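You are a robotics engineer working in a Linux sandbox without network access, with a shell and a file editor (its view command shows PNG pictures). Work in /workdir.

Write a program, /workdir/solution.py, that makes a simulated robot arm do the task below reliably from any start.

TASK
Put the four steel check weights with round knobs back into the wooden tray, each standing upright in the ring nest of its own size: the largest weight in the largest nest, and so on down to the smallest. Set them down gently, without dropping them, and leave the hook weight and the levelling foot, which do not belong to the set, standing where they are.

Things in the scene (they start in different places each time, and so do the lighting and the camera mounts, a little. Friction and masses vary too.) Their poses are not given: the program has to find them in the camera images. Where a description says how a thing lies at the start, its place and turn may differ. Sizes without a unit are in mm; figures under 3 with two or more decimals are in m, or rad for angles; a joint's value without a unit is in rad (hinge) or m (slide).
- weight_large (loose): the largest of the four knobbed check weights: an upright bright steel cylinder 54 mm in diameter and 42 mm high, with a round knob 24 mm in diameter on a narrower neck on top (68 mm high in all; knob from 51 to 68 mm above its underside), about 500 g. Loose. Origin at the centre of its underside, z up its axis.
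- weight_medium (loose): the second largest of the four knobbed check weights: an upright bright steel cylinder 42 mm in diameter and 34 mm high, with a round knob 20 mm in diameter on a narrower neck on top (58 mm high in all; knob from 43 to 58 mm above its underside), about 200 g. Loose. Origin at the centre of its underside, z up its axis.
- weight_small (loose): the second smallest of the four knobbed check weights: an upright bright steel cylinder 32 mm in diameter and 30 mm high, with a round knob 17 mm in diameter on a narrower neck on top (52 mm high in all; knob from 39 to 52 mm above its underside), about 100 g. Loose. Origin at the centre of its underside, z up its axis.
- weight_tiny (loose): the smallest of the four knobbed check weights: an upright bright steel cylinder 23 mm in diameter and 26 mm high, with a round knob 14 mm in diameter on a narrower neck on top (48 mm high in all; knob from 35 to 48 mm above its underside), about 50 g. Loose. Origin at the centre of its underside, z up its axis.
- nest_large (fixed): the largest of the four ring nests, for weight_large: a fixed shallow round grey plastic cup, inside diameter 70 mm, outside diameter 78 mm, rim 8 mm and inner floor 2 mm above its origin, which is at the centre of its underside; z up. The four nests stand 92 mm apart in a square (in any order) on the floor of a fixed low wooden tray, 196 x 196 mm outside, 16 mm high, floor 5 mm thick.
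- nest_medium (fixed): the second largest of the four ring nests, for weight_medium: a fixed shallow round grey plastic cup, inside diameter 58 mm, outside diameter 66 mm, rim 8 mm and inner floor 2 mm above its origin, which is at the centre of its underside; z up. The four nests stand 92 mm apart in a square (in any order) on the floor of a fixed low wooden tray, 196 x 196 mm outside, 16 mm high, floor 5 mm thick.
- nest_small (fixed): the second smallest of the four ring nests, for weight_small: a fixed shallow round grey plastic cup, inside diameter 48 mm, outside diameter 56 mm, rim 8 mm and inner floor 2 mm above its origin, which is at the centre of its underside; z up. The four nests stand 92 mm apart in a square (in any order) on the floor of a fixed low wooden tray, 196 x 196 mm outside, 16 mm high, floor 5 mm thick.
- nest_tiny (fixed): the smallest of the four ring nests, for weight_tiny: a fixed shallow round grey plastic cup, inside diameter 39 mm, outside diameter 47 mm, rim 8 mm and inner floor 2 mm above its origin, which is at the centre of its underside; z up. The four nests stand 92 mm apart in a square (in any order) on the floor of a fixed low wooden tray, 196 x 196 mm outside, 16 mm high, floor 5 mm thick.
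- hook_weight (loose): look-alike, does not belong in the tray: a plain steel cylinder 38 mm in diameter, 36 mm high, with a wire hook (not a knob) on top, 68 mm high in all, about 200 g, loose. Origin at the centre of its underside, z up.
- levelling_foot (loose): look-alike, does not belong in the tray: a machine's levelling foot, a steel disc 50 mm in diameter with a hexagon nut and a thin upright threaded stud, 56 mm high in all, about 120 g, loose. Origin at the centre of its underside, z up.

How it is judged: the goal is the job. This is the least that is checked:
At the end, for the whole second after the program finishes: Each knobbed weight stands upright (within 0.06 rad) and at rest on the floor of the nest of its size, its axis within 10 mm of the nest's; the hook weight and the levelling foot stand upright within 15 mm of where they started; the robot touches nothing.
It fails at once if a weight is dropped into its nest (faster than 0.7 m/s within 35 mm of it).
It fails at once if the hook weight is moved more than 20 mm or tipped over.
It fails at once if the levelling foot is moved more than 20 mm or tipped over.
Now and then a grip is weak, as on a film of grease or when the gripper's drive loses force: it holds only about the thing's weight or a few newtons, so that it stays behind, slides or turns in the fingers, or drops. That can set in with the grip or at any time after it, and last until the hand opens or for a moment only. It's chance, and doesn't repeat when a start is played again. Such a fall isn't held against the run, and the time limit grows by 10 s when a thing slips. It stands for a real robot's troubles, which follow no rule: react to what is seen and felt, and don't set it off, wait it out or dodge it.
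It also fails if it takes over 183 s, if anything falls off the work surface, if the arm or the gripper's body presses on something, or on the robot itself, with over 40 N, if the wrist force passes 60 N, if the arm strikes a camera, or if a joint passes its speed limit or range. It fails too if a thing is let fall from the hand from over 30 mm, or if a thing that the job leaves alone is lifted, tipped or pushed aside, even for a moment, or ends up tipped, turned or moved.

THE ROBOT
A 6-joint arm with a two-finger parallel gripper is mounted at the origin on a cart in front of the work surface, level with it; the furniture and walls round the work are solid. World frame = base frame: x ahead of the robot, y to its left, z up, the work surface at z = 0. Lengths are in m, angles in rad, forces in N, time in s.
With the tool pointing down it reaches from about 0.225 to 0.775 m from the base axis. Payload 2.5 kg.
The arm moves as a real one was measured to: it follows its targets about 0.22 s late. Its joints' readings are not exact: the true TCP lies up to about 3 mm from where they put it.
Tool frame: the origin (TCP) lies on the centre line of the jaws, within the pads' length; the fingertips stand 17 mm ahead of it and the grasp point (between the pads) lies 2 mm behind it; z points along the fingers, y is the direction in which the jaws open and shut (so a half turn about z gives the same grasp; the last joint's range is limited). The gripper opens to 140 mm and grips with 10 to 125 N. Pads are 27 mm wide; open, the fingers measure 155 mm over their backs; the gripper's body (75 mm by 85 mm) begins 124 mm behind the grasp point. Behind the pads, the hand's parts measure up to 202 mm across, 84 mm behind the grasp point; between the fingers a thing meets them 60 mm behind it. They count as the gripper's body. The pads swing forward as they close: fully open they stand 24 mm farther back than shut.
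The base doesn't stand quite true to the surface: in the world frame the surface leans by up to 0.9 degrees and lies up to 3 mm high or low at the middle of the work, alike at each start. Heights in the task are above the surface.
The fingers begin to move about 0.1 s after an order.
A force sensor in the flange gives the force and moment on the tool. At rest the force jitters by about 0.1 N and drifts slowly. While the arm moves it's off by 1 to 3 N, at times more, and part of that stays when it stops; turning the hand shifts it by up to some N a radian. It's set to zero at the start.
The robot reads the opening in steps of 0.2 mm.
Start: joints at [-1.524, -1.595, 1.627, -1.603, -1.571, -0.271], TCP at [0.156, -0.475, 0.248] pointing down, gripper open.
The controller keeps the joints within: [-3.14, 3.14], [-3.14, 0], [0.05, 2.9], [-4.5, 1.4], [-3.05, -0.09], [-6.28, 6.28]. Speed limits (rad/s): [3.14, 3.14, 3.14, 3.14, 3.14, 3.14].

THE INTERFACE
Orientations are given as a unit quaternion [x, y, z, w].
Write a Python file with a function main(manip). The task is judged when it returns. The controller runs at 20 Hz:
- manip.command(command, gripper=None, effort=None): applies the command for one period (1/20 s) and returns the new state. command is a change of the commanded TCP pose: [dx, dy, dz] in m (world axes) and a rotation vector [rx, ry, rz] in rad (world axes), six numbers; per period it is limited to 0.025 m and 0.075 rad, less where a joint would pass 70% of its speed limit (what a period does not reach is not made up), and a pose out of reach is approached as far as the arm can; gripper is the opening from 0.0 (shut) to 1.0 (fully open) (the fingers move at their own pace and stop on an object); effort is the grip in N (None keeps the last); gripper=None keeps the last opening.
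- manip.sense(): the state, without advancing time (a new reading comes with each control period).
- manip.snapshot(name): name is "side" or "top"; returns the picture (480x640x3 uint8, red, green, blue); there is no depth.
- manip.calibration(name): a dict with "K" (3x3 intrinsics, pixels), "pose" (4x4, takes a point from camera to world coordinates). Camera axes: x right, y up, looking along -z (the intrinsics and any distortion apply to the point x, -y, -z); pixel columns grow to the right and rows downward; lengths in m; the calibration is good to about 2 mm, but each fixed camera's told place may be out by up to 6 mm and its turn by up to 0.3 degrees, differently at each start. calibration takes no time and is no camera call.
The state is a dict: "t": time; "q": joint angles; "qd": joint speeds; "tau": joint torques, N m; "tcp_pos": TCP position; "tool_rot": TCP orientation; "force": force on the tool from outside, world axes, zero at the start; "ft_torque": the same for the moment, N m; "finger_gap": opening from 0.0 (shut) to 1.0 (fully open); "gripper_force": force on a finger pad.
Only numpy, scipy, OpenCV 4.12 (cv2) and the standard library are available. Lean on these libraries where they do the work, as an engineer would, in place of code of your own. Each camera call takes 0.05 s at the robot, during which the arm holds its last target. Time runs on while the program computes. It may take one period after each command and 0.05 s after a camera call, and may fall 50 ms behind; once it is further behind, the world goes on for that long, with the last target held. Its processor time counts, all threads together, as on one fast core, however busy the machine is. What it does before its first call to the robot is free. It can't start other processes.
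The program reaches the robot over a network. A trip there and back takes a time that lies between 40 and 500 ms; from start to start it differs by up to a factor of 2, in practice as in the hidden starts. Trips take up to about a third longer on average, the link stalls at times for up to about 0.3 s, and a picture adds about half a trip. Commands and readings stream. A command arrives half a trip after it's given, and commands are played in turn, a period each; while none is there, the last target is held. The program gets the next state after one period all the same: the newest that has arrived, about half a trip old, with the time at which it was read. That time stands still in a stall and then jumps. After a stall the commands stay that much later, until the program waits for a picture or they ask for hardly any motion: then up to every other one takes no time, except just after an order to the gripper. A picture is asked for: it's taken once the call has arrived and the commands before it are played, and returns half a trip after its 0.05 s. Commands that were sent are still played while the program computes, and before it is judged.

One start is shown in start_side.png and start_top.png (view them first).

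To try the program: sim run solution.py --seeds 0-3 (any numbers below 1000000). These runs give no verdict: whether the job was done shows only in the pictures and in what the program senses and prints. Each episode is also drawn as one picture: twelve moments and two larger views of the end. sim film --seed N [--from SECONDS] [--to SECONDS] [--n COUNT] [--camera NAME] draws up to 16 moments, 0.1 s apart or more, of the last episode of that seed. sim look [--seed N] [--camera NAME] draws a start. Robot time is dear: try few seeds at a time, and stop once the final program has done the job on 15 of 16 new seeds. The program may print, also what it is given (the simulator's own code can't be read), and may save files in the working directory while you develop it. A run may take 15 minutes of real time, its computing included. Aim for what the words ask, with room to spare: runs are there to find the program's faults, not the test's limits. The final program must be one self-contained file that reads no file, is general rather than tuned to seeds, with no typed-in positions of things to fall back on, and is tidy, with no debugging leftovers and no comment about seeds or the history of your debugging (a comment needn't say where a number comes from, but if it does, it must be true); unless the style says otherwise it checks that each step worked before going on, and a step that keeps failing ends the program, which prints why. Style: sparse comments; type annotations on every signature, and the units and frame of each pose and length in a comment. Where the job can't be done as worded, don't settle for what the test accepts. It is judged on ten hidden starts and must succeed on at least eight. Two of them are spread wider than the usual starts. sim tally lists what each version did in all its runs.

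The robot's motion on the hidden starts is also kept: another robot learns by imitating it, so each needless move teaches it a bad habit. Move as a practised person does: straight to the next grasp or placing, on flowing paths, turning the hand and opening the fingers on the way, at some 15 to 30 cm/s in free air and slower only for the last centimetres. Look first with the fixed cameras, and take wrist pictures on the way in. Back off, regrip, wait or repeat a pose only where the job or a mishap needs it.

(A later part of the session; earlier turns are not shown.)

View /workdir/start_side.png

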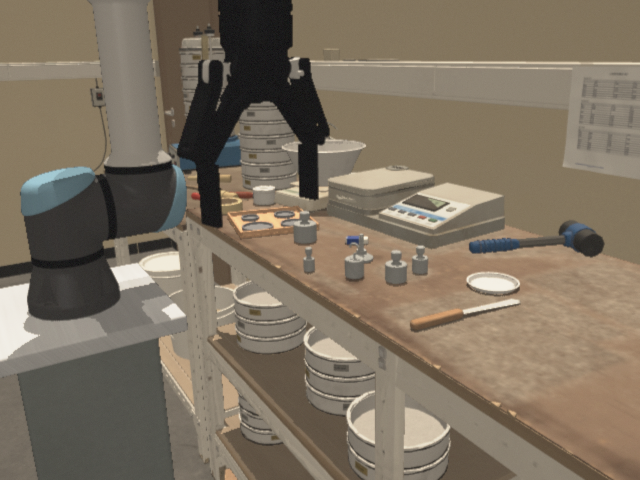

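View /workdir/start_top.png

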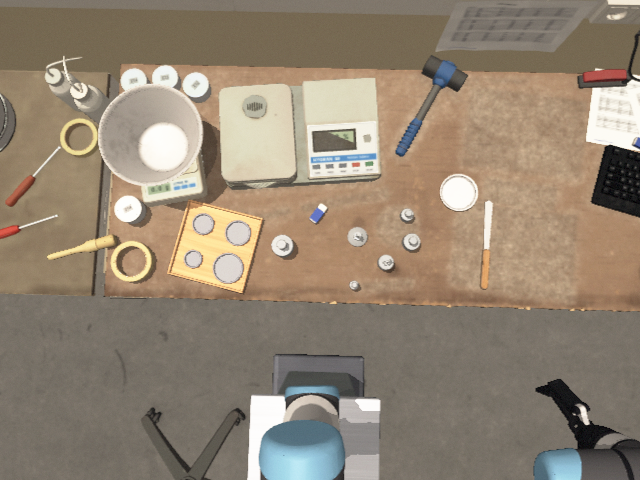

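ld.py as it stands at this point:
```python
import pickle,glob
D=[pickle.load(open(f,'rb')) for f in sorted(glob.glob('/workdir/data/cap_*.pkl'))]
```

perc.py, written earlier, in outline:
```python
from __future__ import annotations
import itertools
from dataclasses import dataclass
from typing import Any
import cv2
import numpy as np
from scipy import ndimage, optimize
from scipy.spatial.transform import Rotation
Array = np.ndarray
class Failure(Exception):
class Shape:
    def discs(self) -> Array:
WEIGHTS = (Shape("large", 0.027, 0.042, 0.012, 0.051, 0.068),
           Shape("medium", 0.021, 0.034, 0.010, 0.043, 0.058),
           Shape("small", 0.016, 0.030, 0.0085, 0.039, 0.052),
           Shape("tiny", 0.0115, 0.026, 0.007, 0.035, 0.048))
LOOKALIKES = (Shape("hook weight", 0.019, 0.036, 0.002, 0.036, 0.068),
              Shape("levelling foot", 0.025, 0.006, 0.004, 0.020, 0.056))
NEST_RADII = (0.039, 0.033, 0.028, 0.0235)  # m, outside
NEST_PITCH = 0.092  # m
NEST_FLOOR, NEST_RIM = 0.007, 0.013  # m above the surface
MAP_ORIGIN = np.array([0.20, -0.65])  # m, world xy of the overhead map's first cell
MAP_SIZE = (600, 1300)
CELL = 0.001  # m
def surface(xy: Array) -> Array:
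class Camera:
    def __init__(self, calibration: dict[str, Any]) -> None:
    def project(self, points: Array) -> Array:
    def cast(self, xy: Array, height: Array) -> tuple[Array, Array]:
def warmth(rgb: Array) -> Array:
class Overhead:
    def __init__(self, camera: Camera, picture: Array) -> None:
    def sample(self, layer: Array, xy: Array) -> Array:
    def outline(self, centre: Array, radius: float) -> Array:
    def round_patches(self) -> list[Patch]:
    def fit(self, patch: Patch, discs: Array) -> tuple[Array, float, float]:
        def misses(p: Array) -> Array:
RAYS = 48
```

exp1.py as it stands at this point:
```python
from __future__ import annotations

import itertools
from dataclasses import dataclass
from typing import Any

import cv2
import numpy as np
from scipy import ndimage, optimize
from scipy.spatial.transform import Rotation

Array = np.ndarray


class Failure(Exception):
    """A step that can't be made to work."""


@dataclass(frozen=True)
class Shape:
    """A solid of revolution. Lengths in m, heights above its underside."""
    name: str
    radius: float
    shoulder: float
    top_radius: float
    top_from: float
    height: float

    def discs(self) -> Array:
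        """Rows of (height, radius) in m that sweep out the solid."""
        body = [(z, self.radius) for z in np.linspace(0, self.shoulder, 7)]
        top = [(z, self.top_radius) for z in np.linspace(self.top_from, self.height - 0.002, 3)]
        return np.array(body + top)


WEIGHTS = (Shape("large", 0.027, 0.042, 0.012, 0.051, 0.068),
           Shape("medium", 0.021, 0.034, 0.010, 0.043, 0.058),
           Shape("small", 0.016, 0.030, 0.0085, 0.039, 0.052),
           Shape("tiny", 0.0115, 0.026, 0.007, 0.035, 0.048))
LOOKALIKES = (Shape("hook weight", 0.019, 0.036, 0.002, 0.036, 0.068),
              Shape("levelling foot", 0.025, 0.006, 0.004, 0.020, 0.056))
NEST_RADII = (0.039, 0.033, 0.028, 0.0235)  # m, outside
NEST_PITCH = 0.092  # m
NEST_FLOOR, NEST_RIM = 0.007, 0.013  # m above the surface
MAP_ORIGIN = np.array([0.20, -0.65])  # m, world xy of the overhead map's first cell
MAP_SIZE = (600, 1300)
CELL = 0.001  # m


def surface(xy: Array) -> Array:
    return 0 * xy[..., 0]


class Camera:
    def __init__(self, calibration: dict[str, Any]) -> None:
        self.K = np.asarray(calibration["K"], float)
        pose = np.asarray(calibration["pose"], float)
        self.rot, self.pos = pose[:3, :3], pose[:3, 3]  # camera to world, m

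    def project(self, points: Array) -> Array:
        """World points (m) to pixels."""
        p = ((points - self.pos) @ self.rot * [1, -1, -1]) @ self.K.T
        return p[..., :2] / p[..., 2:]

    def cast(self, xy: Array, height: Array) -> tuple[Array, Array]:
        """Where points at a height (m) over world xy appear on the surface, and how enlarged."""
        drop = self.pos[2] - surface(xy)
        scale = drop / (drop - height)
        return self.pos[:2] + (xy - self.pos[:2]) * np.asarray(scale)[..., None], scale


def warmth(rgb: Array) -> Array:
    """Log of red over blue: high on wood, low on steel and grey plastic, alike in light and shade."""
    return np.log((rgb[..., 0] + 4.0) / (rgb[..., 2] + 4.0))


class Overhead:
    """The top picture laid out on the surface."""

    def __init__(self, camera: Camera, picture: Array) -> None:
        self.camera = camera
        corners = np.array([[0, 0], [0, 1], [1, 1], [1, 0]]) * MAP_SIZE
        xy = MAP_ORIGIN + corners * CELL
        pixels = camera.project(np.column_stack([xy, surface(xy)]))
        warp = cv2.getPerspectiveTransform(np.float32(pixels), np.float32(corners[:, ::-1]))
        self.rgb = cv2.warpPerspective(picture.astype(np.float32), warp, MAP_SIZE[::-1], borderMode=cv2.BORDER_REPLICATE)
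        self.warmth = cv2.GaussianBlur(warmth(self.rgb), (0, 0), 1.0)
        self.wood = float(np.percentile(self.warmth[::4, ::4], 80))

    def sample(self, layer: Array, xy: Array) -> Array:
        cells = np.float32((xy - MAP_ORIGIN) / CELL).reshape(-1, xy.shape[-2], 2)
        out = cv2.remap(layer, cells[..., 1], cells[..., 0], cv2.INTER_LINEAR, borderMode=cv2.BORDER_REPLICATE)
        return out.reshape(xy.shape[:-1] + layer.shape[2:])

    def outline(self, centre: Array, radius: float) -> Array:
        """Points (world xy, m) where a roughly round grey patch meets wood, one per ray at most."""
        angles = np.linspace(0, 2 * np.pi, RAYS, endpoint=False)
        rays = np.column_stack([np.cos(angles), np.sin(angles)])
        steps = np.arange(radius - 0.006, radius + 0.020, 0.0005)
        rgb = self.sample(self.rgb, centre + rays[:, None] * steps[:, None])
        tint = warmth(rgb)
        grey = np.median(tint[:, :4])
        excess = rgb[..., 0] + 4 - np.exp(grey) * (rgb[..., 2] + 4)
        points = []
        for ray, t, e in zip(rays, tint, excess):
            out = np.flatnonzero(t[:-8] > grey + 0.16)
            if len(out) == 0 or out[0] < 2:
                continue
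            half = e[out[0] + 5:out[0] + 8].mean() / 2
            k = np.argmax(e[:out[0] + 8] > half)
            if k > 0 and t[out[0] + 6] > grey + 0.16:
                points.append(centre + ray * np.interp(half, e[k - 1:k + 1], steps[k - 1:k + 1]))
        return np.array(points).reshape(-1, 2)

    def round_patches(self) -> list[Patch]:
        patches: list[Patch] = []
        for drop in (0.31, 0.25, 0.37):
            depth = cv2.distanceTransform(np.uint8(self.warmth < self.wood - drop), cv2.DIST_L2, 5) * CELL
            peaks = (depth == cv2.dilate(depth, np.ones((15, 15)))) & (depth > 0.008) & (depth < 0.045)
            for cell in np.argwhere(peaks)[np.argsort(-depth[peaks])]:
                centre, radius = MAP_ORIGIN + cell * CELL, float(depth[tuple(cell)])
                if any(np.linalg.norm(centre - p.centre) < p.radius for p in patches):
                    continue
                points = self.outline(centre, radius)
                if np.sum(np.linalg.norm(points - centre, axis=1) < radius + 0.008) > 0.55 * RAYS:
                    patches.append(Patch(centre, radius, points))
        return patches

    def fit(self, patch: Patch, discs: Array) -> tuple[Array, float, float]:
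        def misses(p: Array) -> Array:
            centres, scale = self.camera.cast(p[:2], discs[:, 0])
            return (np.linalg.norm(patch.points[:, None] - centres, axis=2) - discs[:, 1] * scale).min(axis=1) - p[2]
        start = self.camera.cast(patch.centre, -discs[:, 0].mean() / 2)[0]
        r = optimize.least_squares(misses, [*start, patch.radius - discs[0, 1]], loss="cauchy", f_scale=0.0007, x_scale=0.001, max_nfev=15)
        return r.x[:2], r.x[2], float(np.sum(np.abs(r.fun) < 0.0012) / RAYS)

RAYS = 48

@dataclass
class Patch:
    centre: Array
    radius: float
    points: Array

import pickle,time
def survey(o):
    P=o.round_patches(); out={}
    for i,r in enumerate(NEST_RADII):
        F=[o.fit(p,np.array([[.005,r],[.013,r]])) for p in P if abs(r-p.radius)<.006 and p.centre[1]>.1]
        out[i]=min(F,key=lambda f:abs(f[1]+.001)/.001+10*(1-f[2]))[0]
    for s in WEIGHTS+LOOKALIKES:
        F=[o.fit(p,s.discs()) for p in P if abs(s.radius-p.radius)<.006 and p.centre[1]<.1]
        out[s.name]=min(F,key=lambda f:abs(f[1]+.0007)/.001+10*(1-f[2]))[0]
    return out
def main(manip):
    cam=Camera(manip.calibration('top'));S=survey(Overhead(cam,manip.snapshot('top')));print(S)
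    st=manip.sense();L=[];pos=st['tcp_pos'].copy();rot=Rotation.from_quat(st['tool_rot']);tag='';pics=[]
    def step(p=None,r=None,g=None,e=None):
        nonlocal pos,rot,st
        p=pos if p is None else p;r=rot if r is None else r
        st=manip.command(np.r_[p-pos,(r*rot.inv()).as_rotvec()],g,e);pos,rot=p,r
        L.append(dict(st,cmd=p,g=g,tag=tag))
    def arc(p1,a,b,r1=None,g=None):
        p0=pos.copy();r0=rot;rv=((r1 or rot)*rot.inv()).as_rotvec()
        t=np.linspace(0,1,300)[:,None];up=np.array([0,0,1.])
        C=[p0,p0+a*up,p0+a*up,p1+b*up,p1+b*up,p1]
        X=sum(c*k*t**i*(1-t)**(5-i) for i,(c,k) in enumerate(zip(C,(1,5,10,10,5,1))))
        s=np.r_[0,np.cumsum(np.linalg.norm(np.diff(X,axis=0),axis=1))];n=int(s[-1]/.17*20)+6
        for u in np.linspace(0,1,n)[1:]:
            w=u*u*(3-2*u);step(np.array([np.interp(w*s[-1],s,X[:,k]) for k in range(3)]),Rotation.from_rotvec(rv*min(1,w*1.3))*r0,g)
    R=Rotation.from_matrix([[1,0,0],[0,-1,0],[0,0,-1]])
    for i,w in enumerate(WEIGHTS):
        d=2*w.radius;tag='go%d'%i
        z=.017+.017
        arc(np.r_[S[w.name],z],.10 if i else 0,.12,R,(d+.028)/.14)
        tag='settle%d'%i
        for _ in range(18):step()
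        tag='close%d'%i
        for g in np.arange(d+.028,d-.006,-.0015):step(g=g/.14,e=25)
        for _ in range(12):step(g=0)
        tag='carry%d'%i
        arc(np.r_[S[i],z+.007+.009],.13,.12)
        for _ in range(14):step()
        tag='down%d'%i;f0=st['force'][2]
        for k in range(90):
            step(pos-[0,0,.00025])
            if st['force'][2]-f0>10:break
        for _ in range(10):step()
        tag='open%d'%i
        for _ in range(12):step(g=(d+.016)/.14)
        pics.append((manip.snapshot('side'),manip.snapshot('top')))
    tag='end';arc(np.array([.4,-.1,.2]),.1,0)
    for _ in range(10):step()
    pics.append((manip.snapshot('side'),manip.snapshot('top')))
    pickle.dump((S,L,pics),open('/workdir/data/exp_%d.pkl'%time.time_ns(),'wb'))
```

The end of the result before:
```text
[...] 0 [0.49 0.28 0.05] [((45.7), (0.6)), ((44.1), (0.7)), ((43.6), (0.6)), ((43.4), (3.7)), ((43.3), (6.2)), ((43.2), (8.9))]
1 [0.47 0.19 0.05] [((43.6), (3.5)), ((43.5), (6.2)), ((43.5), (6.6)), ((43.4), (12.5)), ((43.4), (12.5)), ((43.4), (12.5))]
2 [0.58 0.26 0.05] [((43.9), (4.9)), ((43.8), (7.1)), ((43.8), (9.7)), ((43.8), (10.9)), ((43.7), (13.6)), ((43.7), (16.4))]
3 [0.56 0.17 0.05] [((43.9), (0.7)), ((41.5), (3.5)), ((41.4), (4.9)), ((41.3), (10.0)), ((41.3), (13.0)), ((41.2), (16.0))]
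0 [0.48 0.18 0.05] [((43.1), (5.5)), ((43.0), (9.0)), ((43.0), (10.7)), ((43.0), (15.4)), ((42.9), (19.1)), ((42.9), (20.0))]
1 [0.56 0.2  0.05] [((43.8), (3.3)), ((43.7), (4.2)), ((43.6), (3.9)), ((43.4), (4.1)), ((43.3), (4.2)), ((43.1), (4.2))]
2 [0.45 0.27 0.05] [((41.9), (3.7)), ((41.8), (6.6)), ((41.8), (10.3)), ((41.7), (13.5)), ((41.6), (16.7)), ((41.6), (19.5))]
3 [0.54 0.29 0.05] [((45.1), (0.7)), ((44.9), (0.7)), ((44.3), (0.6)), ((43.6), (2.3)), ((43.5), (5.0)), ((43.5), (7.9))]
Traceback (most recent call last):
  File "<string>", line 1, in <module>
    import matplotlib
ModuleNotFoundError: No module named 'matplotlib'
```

```bash
cd /workdir; cat > an3.py <<'E'
import pickle,glob,numpy as np,cv2
from ld import D
from perc import *
rows=[]
for f,d in zip(sorted(glob.glob('data/exp_*')),(D[1],D[0])):
  S,L,pics=pickle.load(open(f,'rb'));cam=Camera(d['top_cal']);row=[]
  for i,tag in enumerate(['open0','open1','open2','open3','end']):
    s=[s for s in L if s['tag']==tag][-1];u=cam.project(s['cmd']+[0,0,.38]);c=u.round().astype(int)
    im=cv2.resize(pics[i][1][c[1]-45:c[1]+45,c[0]-45:c[0]+45],None,fx=4,fy=4,interpolation=cv2.INTER_NEAREST);cv2.circle(im,(182,182),3,(255,0,0));row.append(im)
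  rows.append(np.hstack(row))
  if d is D[0]:
    for s in L:
      if s['tag']=='close0':print(round(s['finger_gap']*140,1),s['force'].round(1),end=';')
rows.append(cv2.resize(np.hstack([pics[0][0][40:260,160:385],pics[3][0][40:260,160:385]]),None,fx=4,fy=4,interpolation=cv2.INTER_CUBIC))
cv2.imwrite('pics/z.png',np.vstack(rows)[...,::-1])
E
python3 an3.py
```

View /workdir/pics/z.png

```text
82.0 [ 2.   7.6 -0. ];82.0 [ 2.2  7.6 -0.2];82.0 [ 2.   7.5 -0.2];82.0 [ 1.8  7.5 -0. ];82.0 [2.1 7.8 0. ];82.0 [ 2.   7.6 -0. ];80.6 [ 2.2  7.7 -0.1];79.2 [2.  7.8 0. ];77.7 [1.8 7.6 0. ];76.1 [ 1.8  7.8 -0.1];74.6 [2.1 7.6 0.3];73.2 [2.1 7.4 0.1];71.6 [ 2.1  7.5 -0.1];70.2 [ 2.   7.7 -0.1];68.7 [1.5 7.1 0.6];67.1 [2.3 7.8 0.1];65.6 [2.2 6.9 0.6];64.2 [2.2 6.5 0.5];62.6 [2.2 6.6 0.6];62.0 [1.2 1.8 3.6];59.7 [2.5 7.6 0.2];58.1 [1.9 6.9 0.6];56.6 [1.8 7.  0.7];55.2 [2.1 7.8 0.1];53.8 [0.7 7.  4.5];52.9 [0.3 7.5 7.2];52.7 [0.6 7.2 6.7];52.7 [0.3 7.3 6.4];52.7 [0.3 7.3 6.6];52.7 [0.1 7.1 6.5];52.7 [0.3 7.1 6.5];52.7 [0.4 7.2 6.5];52.7 [0.3 7.3 6.5];52.7 [0.5 7.2 6.6];52.7 [0.2 7.4 6.3];
```

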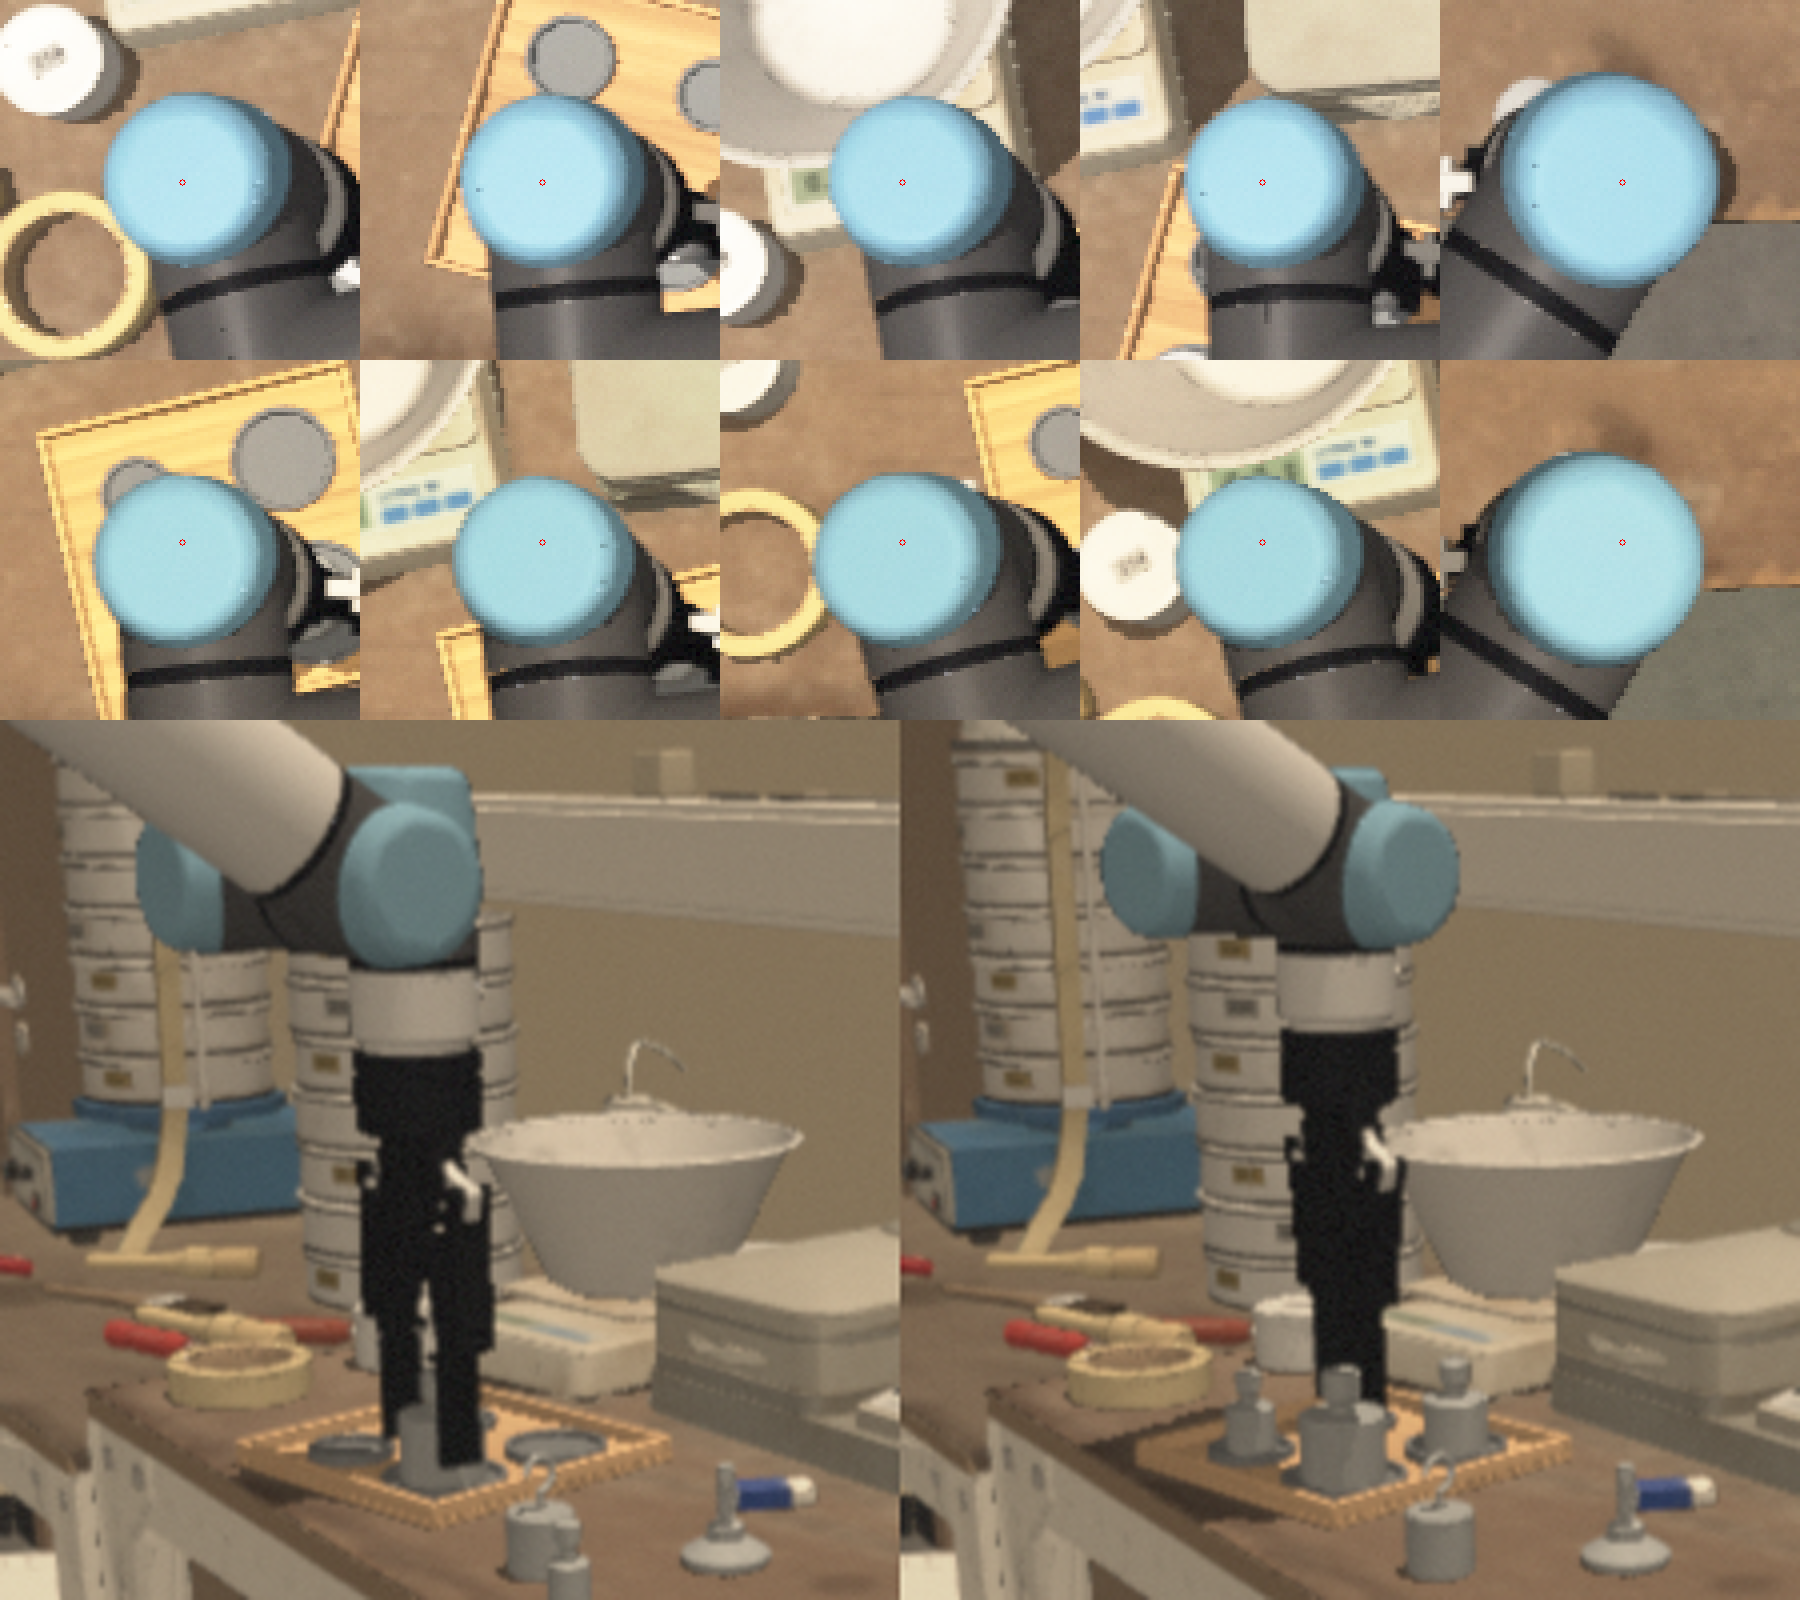

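```bash
cd /workdir; python3 - <<'E'
s=open('exp1.py').read()
head=s[:s.index("    for i,w in enumerate(WEIGHTS):\n        d=2")]
head=head.replace("S=survey(Overhead(cam,manip.snapshot('top')));print(S)","first=manip.snapshot('top');S=survey(Overhead(cam,first))")
open('exp2.py','w').write(head+'''
    caps=[]
    def hold(n,**k):
        for _ in range(n):step(**k)
    def cap():
        caps.append((manip.snapshot('top'),manip.sense()))
    def touch(n,lim=4):
        f0=st['force'][2]
        for k in range(n):
            step(pos-[0,0,.00025])
            if st['force'][2]-f0>lim:print('touch',st['tcp_pos'].round(4),st['finger_gap']*140);break
    spots=[np.array([x,y]) for x in np.arange(.45,.6,.01) for y in np.arange(-.3,0,.01)]
    free=max(spots,key=lambda p:min(np.linalg.norm(p-v) for v in S.values()))
    arc(np.r_[free,.025],0,.13,R,0);hold(14);cap();touch(70)
    step(pos+[0,0,.004]);hold(6,g=.054/.14);hold(8);touch(70)
    for i,(w,h) in enumerate(zip(WEIGHTS,(.05,.09,.04,.09))):
        d=2*w.radius
        arc(np.r_[S[w.name],.036],.11,.12,R,(d+.03)/.14);hold(10);cap();hold(14,g=0,e=15)
        tag='press%d'%i;f0=st['force'][2];F=[]
        if i in (0,3):
          for k in range(12):step(pos-[0,0,.0003]);F.append(st['force'][2]-f0)
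          for k in range(8):step();F.append(st['force'][2]-f0)
          print(w.name,st['gripper_force'],np.round(F,0))
        if i==1: arc(np.r_[S[1]+[0,.015],.036+h],.13,.05);hold(8);cap()
        else: arc(pos+[0,0,h],.01,0)
        for k in range(8):step(pos+[0,.001*k+.002,0],g=(d+.02)/.14 if k>5 else None)
        for k in range(8):step(pos+[0,.008-.001*k,0])
    arc(np.array([.33,0,.14]),.08,0);hold(10);cap();side=manip.snapshot('side');hold(40);cap()
    pickle.dump((S,L,first,caps,side,manip.calibration('top')),open('/workdir/data/e2_%d.pkl'%time.time_ns(),'wb'))
''')
E
sim run exp2.py --seeds 2-3; python3 - <<'E'
import pickle,glob,numpy as np,cv2
S,L,p=pickle.load(open(sorted(glob.glob('/workdir/data/exp_*'))[1],'rb'))
for s in [s for s in L if s['tag'] in('close1','carry1','down1')][20::5]:print(s['tag'],round(s['finger_gap']*140,1),round(s['gripper_force'],1),round(s['force'][2],1),end=' | ')
r=[]
for f in sorted(glob.glob('/workdir/data/e2_*')):
    S,L,first,caps,side,cal=pickle.load(open(f,'rb'))
    r.append(np.hstack([caps[-2][0][160:320,140:480],caps[-1][0][160:320,140:480]]));r.append(np.hstack([first[160:320,140:480],side[180:340,180:520]]))
cv2.imwrite('/workdir/pics/z.png',cv2.resize(np.vstack(r),None,fx=2.6,fy=2.6,interpolation=cv2.INTER_CUBIC)[...,::-1])
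E
```

View /workdir/pics/z.png

```text
seed 2: ran (42.44 s, 0.23 s of it while the program computed)
  peaks (forces smoothed over 0.04 s; joint_speed as a share of its limit): {'wrist_N': 40.9, 'joint_speed': 0.18}
  printed:
    touch [ 0.45   -0.06    0.0182] 0.0
    touch [ 0.45  -0.06   0.016] 53.94
    large 18.270500600337982 [ 0. -0. -0. -0.  0.  2.  4.  8. 10. 13. 17. 19. 22. 26. 30. 30. 33. 37.
     36. 37.]
    tiny 19.428126364946365 [ 0.  0.  0.  0.  0.  2.  4.  6.  9. 12. 13. 17. 19. 23. 26. 29. 32. 33.
     36. 37.]
seed 3: stopped at 32.21 s: the force at the wrist passed 60 N (32.21 s, 0.25 s of it while the program computed)
  peaks (forces smoothed over 0.04 s; joint_speed as a share of its limit): {'wrist_N': 62.43, 'joint_speed': 0.19}
  printed:
    touch [ 0.45   -0.02    0.0183] 0.0
    touch [ 0.4501 -0.02    0.0161] 53.94
    large 18.981279730796814 [ 0.  0. -0.  0. -0.  0.  1.  5.  9. 12. 15. 18. 22. 26. 29. 33. 38. 36.
     39. 40.]
seed 2 drawn, picture: /workdir/pics/film_28_2.png
seed 3 drawn, picture: /workdir/pics/film_28_3.png
2 run
close1 47.0 1.0 0.8 | close1 40.8 17.9 2.3 | close1 40.3 24.6 2.7 | carry1 40.3 24.6 2.5 | carry1 40.3 24.6 -0.7 | carry1 40.3 24.7 -2.7 | carry1 40.3 24.7 -2.3 | carry1 40.3 24.7 -2.2 | carry1 40.3 24.7 -1.7 | carry1 40.3 24.7 -2.3 | carry1 40.3 24.7 -1.6 | carry1 40.3 24.7 -1.3 | carry1 40.3 24.7 -2.0 | carry1 40.3 24.7 -2.2 | carry1 40.3 24.7 -1.7 | carry1 40.3 24.7 -1.4 | carry1 40.3 24.7 -1.6 | carry1 40.3 24.7 -0.9 | carry1 40.3 24.7 -1.9 | carry1 40.3 24.7 -2.2 | carry1 40.3 24.7 -2.0 | carry1 40.3 24.7 -1.4 | carry1 40.3 24.7 -1.2 | down1 40.3 24.7 -1.1 | down1 40.3 24.7 -1.4 | down1 40.3 24.7 -1.8 | down1 40.3 24.7 -1.7 | down1 40.3 24.7 -1.4 | down1 40.3 24.7 -1.2 | down1 40.3 24.8 -0.7 | down1 40.3 25.4 2.9 | down1 40.3 26.3 2.8 | down1 40.3 27.1 3.3 | down1 40.3 27.9 3.5 | down1 40.3 28.6 3.5 | down1 40.3 29.5 3.3 | down1 40.3 30.3 3.5 | down1 40.3 31.2 3.6 | down1 40.3 32.1 4.0 | down1 40.3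 36.9 11.4 | down1 40.3 43.5 22.0 | down1 40.9 35.9 26.7 |
```

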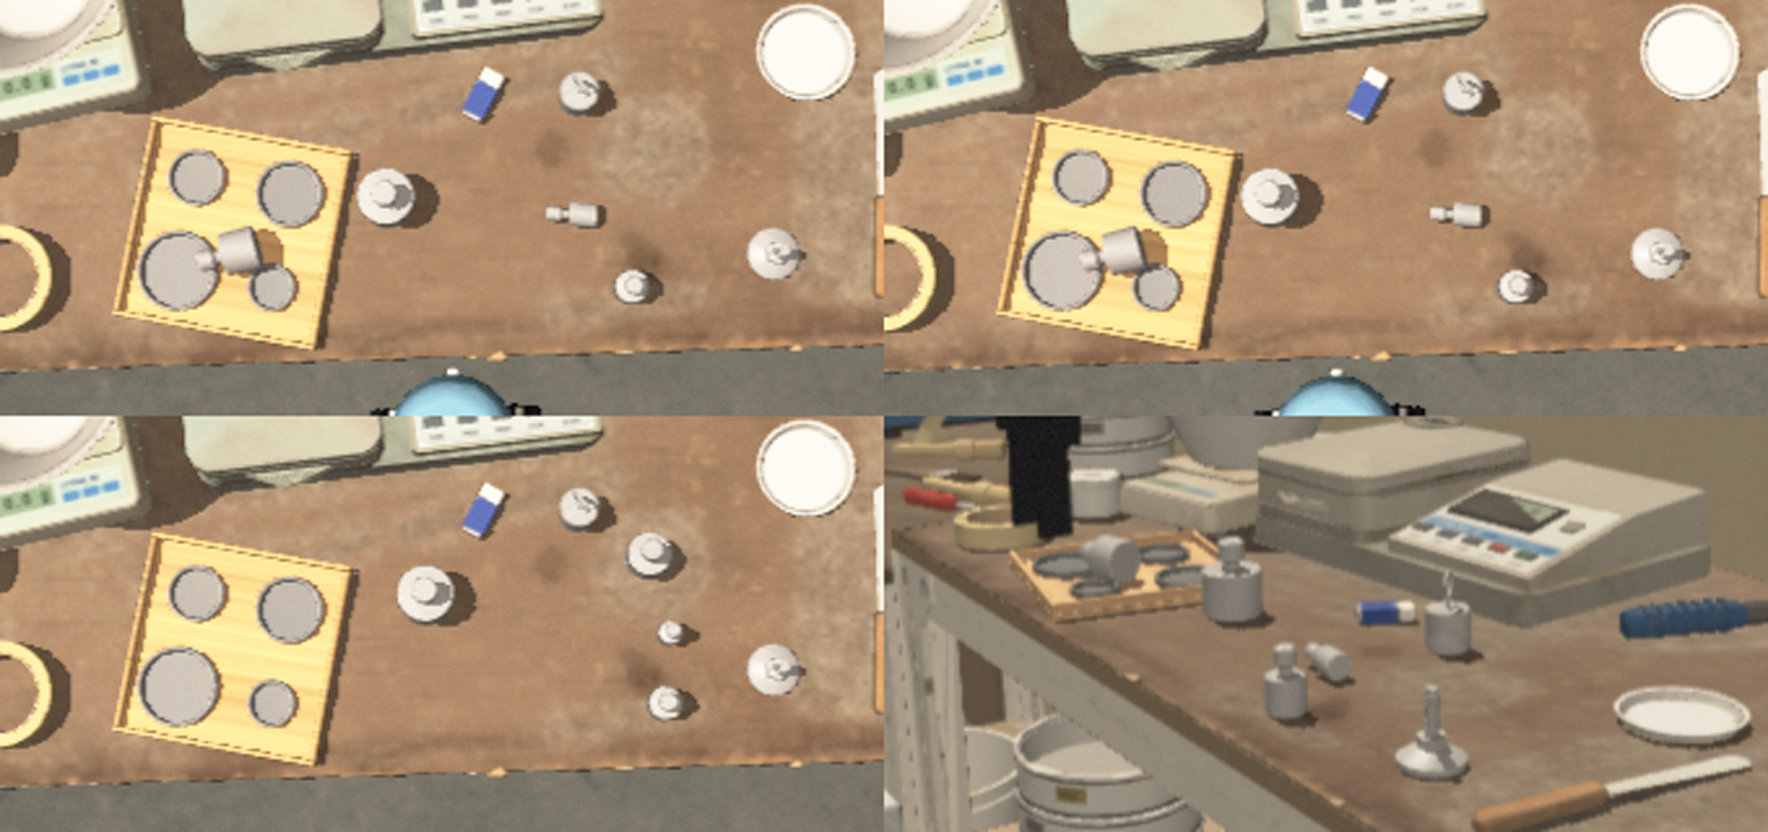

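```bash
cd /workdir; sim film --seed 3 --from 24 --to 32.2 --n 12 --camera side; cat > an4.py <<'E'
import pickle,glob,numpy as np,cv2
from ld import D
from perc import *
np.set_printoptions(precision=2,suppress=True,linewidth=200)
def blob(im,u):
    a=im.astype(np.float32);m=np.uint8(warmth(a)<-.13)
    m=cv2.morphologyEx(m,cv2.MORPH_OPEN,cv2.getStructuringElement(cv2.MORPH_ELLIPSE,(21,21)))
    n,l,s,c=cv2.connectedComponentsWithStats(m);k=l[int(u[1]),int(u[0])];return c[k],(s[k,4]/np.pi)**.5
obs=[]
for f,d in zip(sorted(glob.glob('data/exp_*')),(D[1],D[0])):
  S,L,pics=pickle.load(open(f,'rb'))
  obs.append((Camera(d['top_cal']),[(pics[i][1],[s for s in L if s['tag']==tag][-1]['cmd']) for i,tag in enumerate(['open0','open1','open2','open3','end'])]))
S,L,first,caps,side,cal=pickle.load(open(glob.glob('data/e2_*')[0],'rb'))
obs.append((Camera(cal),[(i,s['tcp_pos']) for i,s in caps[:-1]]))
for cam,o in obs:
  for im,p in o:
    c,r=blob(im,cam.project(p+[0,0,.36]));row=[]
    for h in(.35,.36,.37,.38):
      ray=cam.rot@(np.linalg.inv(cam.K)@[*c,1]*[1,-1,-1]);q=cam.pos+ray*(p[2]+h-cam.pos[2])/ray[2];row.append((q-p)[:2]*1e3)
    print(p,*row,round(r*(cam.pos[2]-p[2]-.36)/542*1e3,1))
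  print()
E
python3 an4.py
```

```text
picture: /workdir/pics/part_0_3.png
[0.49 0.28 0.04] [5.   1.51] [ 3.89 -1.43] [ 2.79 -4.37] [ 1.69 -7.3 ] 39.1
[0.47 0.19 0.04] [3.24 0.35] [ 2.39 -1.64] [ 1.54 -3.62] [ 0.69 -5.61] 38.9
[0.58 0.26 0.04] [6.05 1.23] [ 4.   -1.47] [ 1.95 -4.18] [-0.1  -6.88] 38.3
[0.56 0.17 0.04] [4.63 0.09] [ 2.84 -1.66] [ 1.04 -3.4 ] [-0.75 -5.15] 37.8
[ 0.4 -0.1  0.2] [ 1.63 -0.06] [1.48 1.25] [1.33 2.57] [1.18 3.88] 39.2

[0.48 0.18 0.04] [-4.99  5.21] [-5.84  3.21] [-6.69  1.22] [-7.54 -0.78] 38.5
[0.56 0.2  0.03] [-3.78  5.63] [-5.56  3.44] [-7.35  1.25] [-9.13 -0.94] 38.0
[0.45 0.27 0.04] [-4.33  5.99] [-4.97  3.04] [-5.61  0.1 ] [-6.25 -2.84] 38.9
[0.54 0.29 0.04] [-2.88  6.06] [-4.48  2.89] [-6.08 -0.27] [-7.68 -3.44] 38.7
[ 0.4 -0.1  0.2] [-5.42  5.64] [-5.48  6.76] [-5.54  7.87] [-5.6   8.99] 38.5

[ 0.45 -0.06  0.03] [1.55 0.75] [0.78 1.21] [0.02 1.66] [-0.74  2.12] 37.8
[0.56 0.03 0.04] [3.81 0.47] [1.91 0.06] [ 0.02 -0.35] [-1.88 -0.77] 37.6
[ 0.59 -0.19  0.04] [ 4.63 -1.78] [2.39 0.03] [0.16 1.84] [-2.08  3.65] 37.6
[0.55 0.17 0.13] [5.62 1.8 ] [ 3.61 -0.33] [ 1.59 -2.46] [-0.42 -4.59] 38.2
[ 0.45 -0.2   0.04] [ 2.13 -0.52] [1.37 1.38] [0.62 3.27] [-0.13  5.16] 38.5
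[ 0.52 -0.21  0.04] [ 3.37 -1.68] [1.92 0.3 ] [0.46 2.29] [-0.99  4.28] 38.0
[ 0.33 -0.    0.14] [1.6  0.91] [2.1  0.74] [2.59 0.57] [3.09 0.41] 40.0
```

View /workdir/pics/part_0_3.png

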